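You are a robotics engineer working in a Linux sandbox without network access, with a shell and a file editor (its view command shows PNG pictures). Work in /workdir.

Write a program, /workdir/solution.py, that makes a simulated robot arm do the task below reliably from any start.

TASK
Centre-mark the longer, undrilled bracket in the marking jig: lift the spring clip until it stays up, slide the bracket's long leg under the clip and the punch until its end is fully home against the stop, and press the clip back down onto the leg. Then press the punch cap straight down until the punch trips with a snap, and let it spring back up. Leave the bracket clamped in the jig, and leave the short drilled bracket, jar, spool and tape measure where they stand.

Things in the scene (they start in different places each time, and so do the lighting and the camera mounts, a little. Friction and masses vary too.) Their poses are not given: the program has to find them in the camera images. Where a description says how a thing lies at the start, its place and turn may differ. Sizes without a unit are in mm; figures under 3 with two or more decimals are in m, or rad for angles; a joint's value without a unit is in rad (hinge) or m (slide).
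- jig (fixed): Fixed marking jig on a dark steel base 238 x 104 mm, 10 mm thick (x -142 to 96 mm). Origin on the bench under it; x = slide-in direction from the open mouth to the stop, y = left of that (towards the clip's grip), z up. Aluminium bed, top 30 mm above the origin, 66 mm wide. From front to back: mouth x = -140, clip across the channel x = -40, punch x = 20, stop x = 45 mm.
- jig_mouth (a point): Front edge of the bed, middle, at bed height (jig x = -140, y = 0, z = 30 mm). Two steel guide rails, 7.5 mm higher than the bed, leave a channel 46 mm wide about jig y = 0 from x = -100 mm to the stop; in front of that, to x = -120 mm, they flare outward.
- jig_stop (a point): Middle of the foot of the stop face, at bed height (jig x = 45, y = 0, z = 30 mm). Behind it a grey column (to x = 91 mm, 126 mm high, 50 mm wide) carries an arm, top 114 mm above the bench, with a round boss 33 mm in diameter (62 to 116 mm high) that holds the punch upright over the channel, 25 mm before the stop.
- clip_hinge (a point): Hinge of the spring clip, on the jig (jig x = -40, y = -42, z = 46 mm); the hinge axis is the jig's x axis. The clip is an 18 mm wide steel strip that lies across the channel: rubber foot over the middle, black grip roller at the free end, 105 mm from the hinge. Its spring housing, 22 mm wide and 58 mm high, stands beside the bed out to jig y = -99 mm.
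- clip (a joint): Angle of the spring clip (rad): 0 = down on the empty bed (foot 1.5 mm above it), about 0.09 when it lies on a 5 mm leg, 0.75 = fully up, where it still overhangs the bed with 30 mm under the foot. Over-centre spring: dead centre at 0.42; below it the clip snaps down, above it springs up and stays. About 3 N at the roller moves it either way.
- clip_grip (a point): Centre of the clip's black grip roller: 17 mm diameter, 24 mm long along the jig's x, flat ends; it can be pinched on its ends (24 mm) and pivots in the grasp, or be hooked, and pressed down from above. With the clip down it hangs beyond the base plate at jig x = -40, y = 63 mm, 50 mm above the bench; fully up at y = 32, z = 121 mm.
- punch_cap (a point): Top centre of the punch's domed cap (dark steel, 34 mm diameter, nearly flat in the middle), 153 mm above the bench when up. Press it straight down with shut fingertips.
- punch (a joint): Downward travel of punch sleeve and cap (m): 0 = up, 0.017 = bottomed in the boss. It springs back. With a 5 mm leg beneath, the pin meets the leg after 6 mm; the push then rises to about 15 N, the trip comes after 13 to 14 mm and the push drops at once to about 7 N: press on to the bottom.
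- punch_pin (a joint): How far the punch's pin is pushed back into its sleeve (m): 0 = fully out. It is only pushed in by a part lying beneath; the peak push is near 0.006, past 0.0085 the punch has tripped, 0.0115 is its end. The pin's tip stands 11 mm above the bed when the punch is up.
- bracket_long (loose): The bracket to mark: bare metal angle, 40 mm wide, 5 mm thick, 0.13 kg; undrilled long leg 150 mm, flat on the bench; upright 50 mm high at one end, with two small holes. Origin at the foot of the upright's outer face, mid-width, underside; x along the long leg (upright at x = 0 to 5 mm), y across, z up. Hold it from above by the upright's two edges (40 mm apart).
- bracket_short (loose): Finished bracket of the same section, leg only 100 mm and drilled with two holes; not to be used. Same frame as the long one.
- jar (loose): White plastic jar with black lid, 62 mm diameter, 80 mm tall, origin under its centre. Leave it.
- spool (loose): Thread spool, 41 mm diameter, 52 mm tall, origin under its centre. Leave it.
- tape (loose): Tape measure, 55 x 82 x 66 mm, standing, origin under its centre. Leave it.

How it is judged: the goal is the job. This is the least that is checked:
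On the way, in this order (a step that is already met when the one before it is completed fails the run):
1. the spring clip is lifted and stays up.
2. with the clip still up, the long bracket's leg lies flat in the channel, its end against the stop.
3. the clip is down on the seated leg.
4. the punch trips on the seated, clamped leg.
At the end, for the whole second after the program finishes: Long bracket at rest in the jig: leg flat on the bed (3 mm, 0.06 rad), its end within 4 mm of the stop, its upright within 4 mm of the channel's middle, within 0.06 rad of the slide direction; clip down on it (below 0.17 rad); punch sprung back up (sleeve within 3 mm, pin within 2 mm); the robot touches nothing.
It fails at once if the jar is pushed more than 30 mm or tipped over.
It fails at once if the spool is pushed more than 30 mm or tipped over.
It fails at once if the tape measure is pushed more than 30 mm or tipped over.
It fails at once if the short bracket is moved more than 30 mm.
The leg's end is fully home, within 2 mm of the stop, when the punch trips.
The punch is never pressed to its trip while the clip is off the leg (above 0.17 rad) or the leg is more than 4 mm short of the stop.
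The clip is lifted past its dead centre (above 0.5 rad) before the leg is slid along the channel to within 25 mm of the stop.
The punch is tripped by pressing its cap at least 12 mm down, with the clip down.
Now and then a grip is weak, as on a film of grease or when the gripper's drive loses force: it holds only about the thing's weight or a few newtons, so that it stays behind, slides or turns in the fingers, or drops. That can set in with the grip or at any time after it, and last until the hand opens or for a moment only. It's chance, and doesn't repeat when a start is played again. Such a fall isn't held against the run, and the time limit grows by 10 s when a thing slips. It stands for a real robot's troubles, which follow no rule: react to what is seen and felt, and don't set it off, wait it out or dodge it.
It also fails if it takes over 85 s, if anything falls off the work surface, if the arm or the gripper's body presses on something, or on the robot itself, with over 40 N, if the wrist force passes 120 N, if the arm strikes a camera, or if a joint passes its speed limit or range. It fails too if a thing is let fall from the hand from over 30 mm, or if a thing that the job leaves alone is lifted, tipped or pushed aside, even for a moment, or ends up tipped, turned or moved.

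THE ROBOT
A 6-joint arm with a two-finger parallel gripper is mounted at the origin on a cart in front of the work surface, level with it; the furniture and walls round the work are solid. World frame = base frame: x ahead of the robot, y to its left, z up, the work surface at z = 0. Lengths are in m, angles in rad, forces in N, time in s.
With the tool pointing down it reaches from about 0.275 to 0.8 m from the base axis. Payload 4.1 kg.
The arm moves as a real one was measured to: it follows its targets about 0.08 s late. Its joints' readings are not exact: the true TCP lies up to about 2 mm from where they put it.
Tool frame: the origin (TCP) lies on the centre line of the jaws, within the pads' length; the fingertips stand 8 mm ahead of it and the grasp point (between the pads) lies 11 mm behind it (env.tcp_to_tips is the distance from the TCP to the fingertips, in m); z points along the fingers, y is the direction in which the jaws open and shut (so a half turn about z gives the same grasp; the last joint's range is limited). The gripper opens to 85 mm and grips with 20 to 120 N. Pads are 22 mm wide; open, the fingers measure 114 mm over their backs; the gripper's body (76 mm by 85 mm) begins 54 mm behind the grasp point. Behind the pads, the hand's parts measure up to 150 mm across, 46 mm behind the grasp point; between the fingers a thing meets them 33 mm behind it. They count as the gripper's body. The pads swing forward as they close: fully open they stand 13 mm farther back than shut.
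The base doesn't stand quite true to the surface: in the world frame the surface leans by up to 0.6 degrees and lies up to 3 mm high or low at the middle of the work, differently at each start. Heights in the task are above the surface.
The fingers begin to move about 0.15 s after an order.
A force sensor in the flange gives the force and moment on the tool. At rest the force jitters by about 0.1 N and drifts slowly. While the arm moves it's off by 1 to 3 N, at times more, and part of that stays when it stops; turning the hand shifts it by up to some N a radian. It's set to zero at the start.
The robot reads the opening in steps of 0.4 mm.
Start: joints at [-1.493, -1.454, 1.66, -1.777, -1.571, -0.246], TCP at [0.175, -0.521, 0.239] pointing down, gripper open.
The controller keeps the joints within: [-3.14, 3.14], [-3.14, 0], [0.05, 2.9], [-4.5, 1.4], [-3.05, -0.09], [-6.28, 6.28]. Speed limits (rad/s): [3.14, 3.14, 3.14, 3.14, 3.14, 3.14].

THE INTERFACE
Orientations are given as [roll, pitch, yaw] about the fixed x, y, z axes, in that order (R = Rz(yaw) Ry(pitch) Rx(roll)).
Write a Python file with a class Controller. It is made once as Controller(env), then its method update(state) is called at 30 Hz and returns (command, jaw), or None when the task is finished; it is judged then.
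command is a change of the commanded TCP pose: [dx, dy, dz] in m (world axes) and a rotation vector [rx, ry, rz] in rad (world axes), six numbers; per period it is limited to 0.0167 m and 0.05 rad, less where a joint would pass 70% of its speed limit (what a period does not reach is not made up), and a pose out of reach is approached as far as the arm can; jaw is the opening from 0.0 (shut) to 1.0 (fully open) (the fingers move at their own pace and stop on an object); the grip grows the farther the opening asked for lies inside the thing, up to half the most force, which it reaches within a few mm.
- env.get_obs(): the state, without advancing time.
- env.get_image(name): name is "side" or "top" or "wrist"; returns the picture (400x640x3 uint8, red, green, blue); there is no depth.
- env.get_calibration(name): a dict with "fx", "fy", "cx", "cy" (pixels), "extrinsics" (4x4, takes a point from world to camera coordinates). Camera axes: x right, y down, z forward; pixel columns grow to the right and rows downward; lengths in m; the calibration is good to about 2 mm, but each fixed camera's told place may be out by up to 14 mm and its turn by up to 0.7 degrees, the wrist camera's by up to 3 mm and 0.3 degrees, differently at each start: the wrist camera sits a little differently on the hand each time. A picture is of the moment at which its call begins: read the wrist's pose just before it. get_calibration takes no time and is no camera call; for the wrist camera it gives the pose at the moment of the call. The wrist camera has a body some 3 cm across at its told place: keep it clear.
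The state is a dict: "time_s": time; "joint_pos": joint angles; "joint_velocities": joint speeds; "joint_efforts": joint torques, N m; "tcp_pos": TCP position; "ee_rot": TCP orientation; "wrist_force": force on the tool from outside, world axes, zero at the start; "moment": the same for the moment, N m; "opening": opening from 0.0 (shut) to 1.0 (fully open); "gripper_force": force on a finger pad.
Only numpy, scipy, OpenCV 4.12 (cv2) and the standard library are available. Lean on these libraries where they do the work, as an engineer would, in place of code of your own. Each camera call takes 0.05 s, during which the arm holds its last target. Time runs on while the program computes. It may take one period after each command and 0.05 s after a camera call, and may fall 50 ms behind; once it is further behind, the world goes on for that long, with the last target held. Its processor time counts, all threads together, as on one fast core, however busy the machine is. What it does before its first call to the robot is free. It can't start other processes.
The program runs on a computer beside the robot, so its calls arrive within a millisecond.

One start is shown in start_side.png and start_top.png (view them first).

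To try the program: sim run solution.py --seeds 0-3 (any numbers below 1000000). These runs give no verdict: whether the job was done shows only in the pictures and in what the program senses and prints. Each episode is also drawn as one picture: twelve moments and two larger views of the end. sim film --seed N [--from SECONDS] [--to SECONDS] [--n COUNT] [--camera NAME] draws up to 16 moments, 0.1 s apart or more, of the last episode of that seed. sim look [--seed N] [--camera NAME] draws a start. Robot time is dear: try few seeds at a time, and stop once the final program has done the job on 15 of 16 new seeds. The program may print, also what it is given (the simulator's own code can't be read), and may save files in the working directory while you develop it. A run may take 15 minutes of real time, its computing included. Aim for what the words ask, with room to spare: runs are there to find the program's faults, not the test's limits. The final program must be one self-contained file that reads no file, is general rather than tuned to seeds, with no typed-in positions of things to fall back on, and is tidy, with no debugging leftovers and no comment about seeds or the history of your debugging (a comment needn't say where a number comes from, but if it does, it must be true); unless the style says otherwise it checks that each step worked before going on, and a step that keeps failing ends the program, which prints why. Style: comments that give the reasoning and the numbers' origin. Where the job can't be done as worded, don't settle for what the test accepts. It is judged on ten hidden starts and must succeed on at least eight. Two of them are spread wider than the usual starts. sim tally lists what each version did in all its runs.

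View /workdir/start_side.png

View /workdir/start_top.png

```bash
cd /workdir; ls -la; sim --help; sim run --help; sim look --help; sim film --help; python3 -c "import numpy, scipy, cv2; print(numpy.__version__, scipy.__version__, cv2.__version__)"; nproc
```

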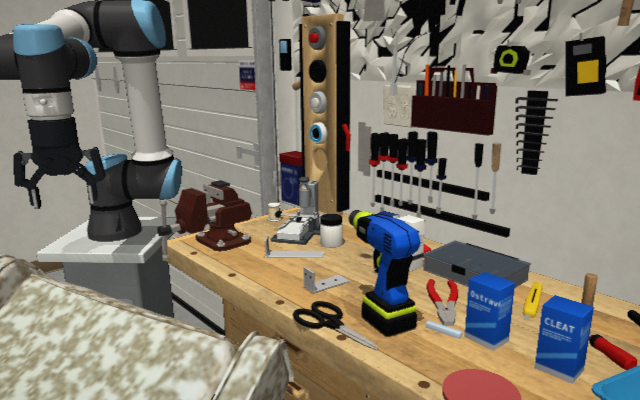

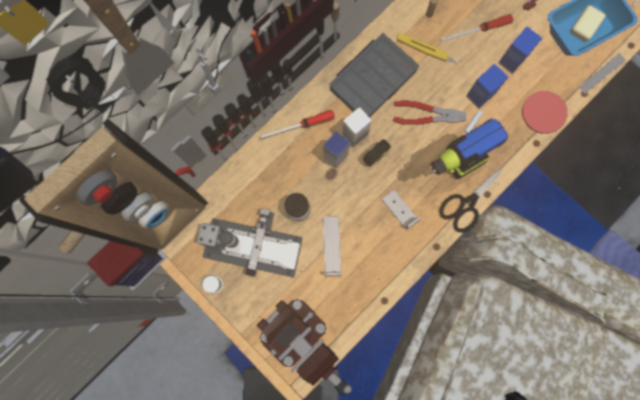

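```text
total 740
drwxr-xr-x  3 agent agent   4096 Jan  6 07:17 .
drwxr-xr-x 23 root  root    4096 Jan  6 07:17 ..
drwxr-xr-x  2 agent agent   4096 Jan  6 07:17 pics
-rw-r--r--  1 agent agent 413069 Jan  1  1970 start_side.png
-rw-r--r--  1 agent agent 329430 Jan  1  1970 start_top.png
usage: sim [-h] {run,look,film,tally} ...

positional arguments:
  {run,look,film,tally}

options:
  -h, --help            show this help message and exit
usage: sim run [-h] [--seeds SEEDS] [--film] program

positional arguments:
  program

options:
  -h, --help     show this help message and exit
  --seeds SEEDS
  --film
usage: sim look [-h] [--seed SEED] [--camera CAMERA]

options:
  -h, --help       show this help message and exit
  --seed SEED
  --camera CAMERA
usage: sim film [-h] [--seed SEED] [--from START] [--to STOP] [--n N]
                [--camera CAMERA]

options:
  -h, --help       show this help message and exit
  --seed SEED
  --from START
  --to STOP
  --n N
  --camera CAMERA
2.3.5 1.16.1 4.12.0
4
```

```bash
cd /workdir; for s in 0 1 2 3 4 5 6 7; do sim look --seed $s --camera top; done; sim look --seed 0 --camera wrist; sim look --seed 0; ls pics; sim tally
```

```text
picture: /workdir/pics/look_1.png
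picture: /workdir/pics/look_2.png
picture: /workdir/pics/look_3.png
picture: /workdir/pics/look_4.png
picture: /workdir/pics/look_5.png
picture: /workdir/pics/look_6.png
picture: /workdir/pics/look_7.png
picture: /workdir/pics/look_8.png
picture: /workdir/pics/look_9.png
picture: /workdir/pics/look_10.png
look_1.png
look_10.png
look_2.png
look_3.png
look_4.png
look_5.png
look_6.png
look_7.png
look_8.png
look_9.png
no runs yet
```

```bash
cd /workdir; python3 -c "
import cv2,numpy as np
im=[cv2.imread(f'pics/look_{i}.png') for i in range(1,11)]
print([i.shape for i in im])
cv2.imwrite('m.png',np.vstack([np.hstack(im[i:i+2]) for i in range(0,8,2)]))
"
```

View /workdir/m.png

View /workdir/pics/look_9.png

```text
[(400, 640, 3), (400, 640, 3), (400, 640, 3), (400, 640, 3), (400, 640, 3), (400, 640, 3), (400, 640, 3), (400, 640, 3), (400, 640, 3), (400, 640, 3)]
```

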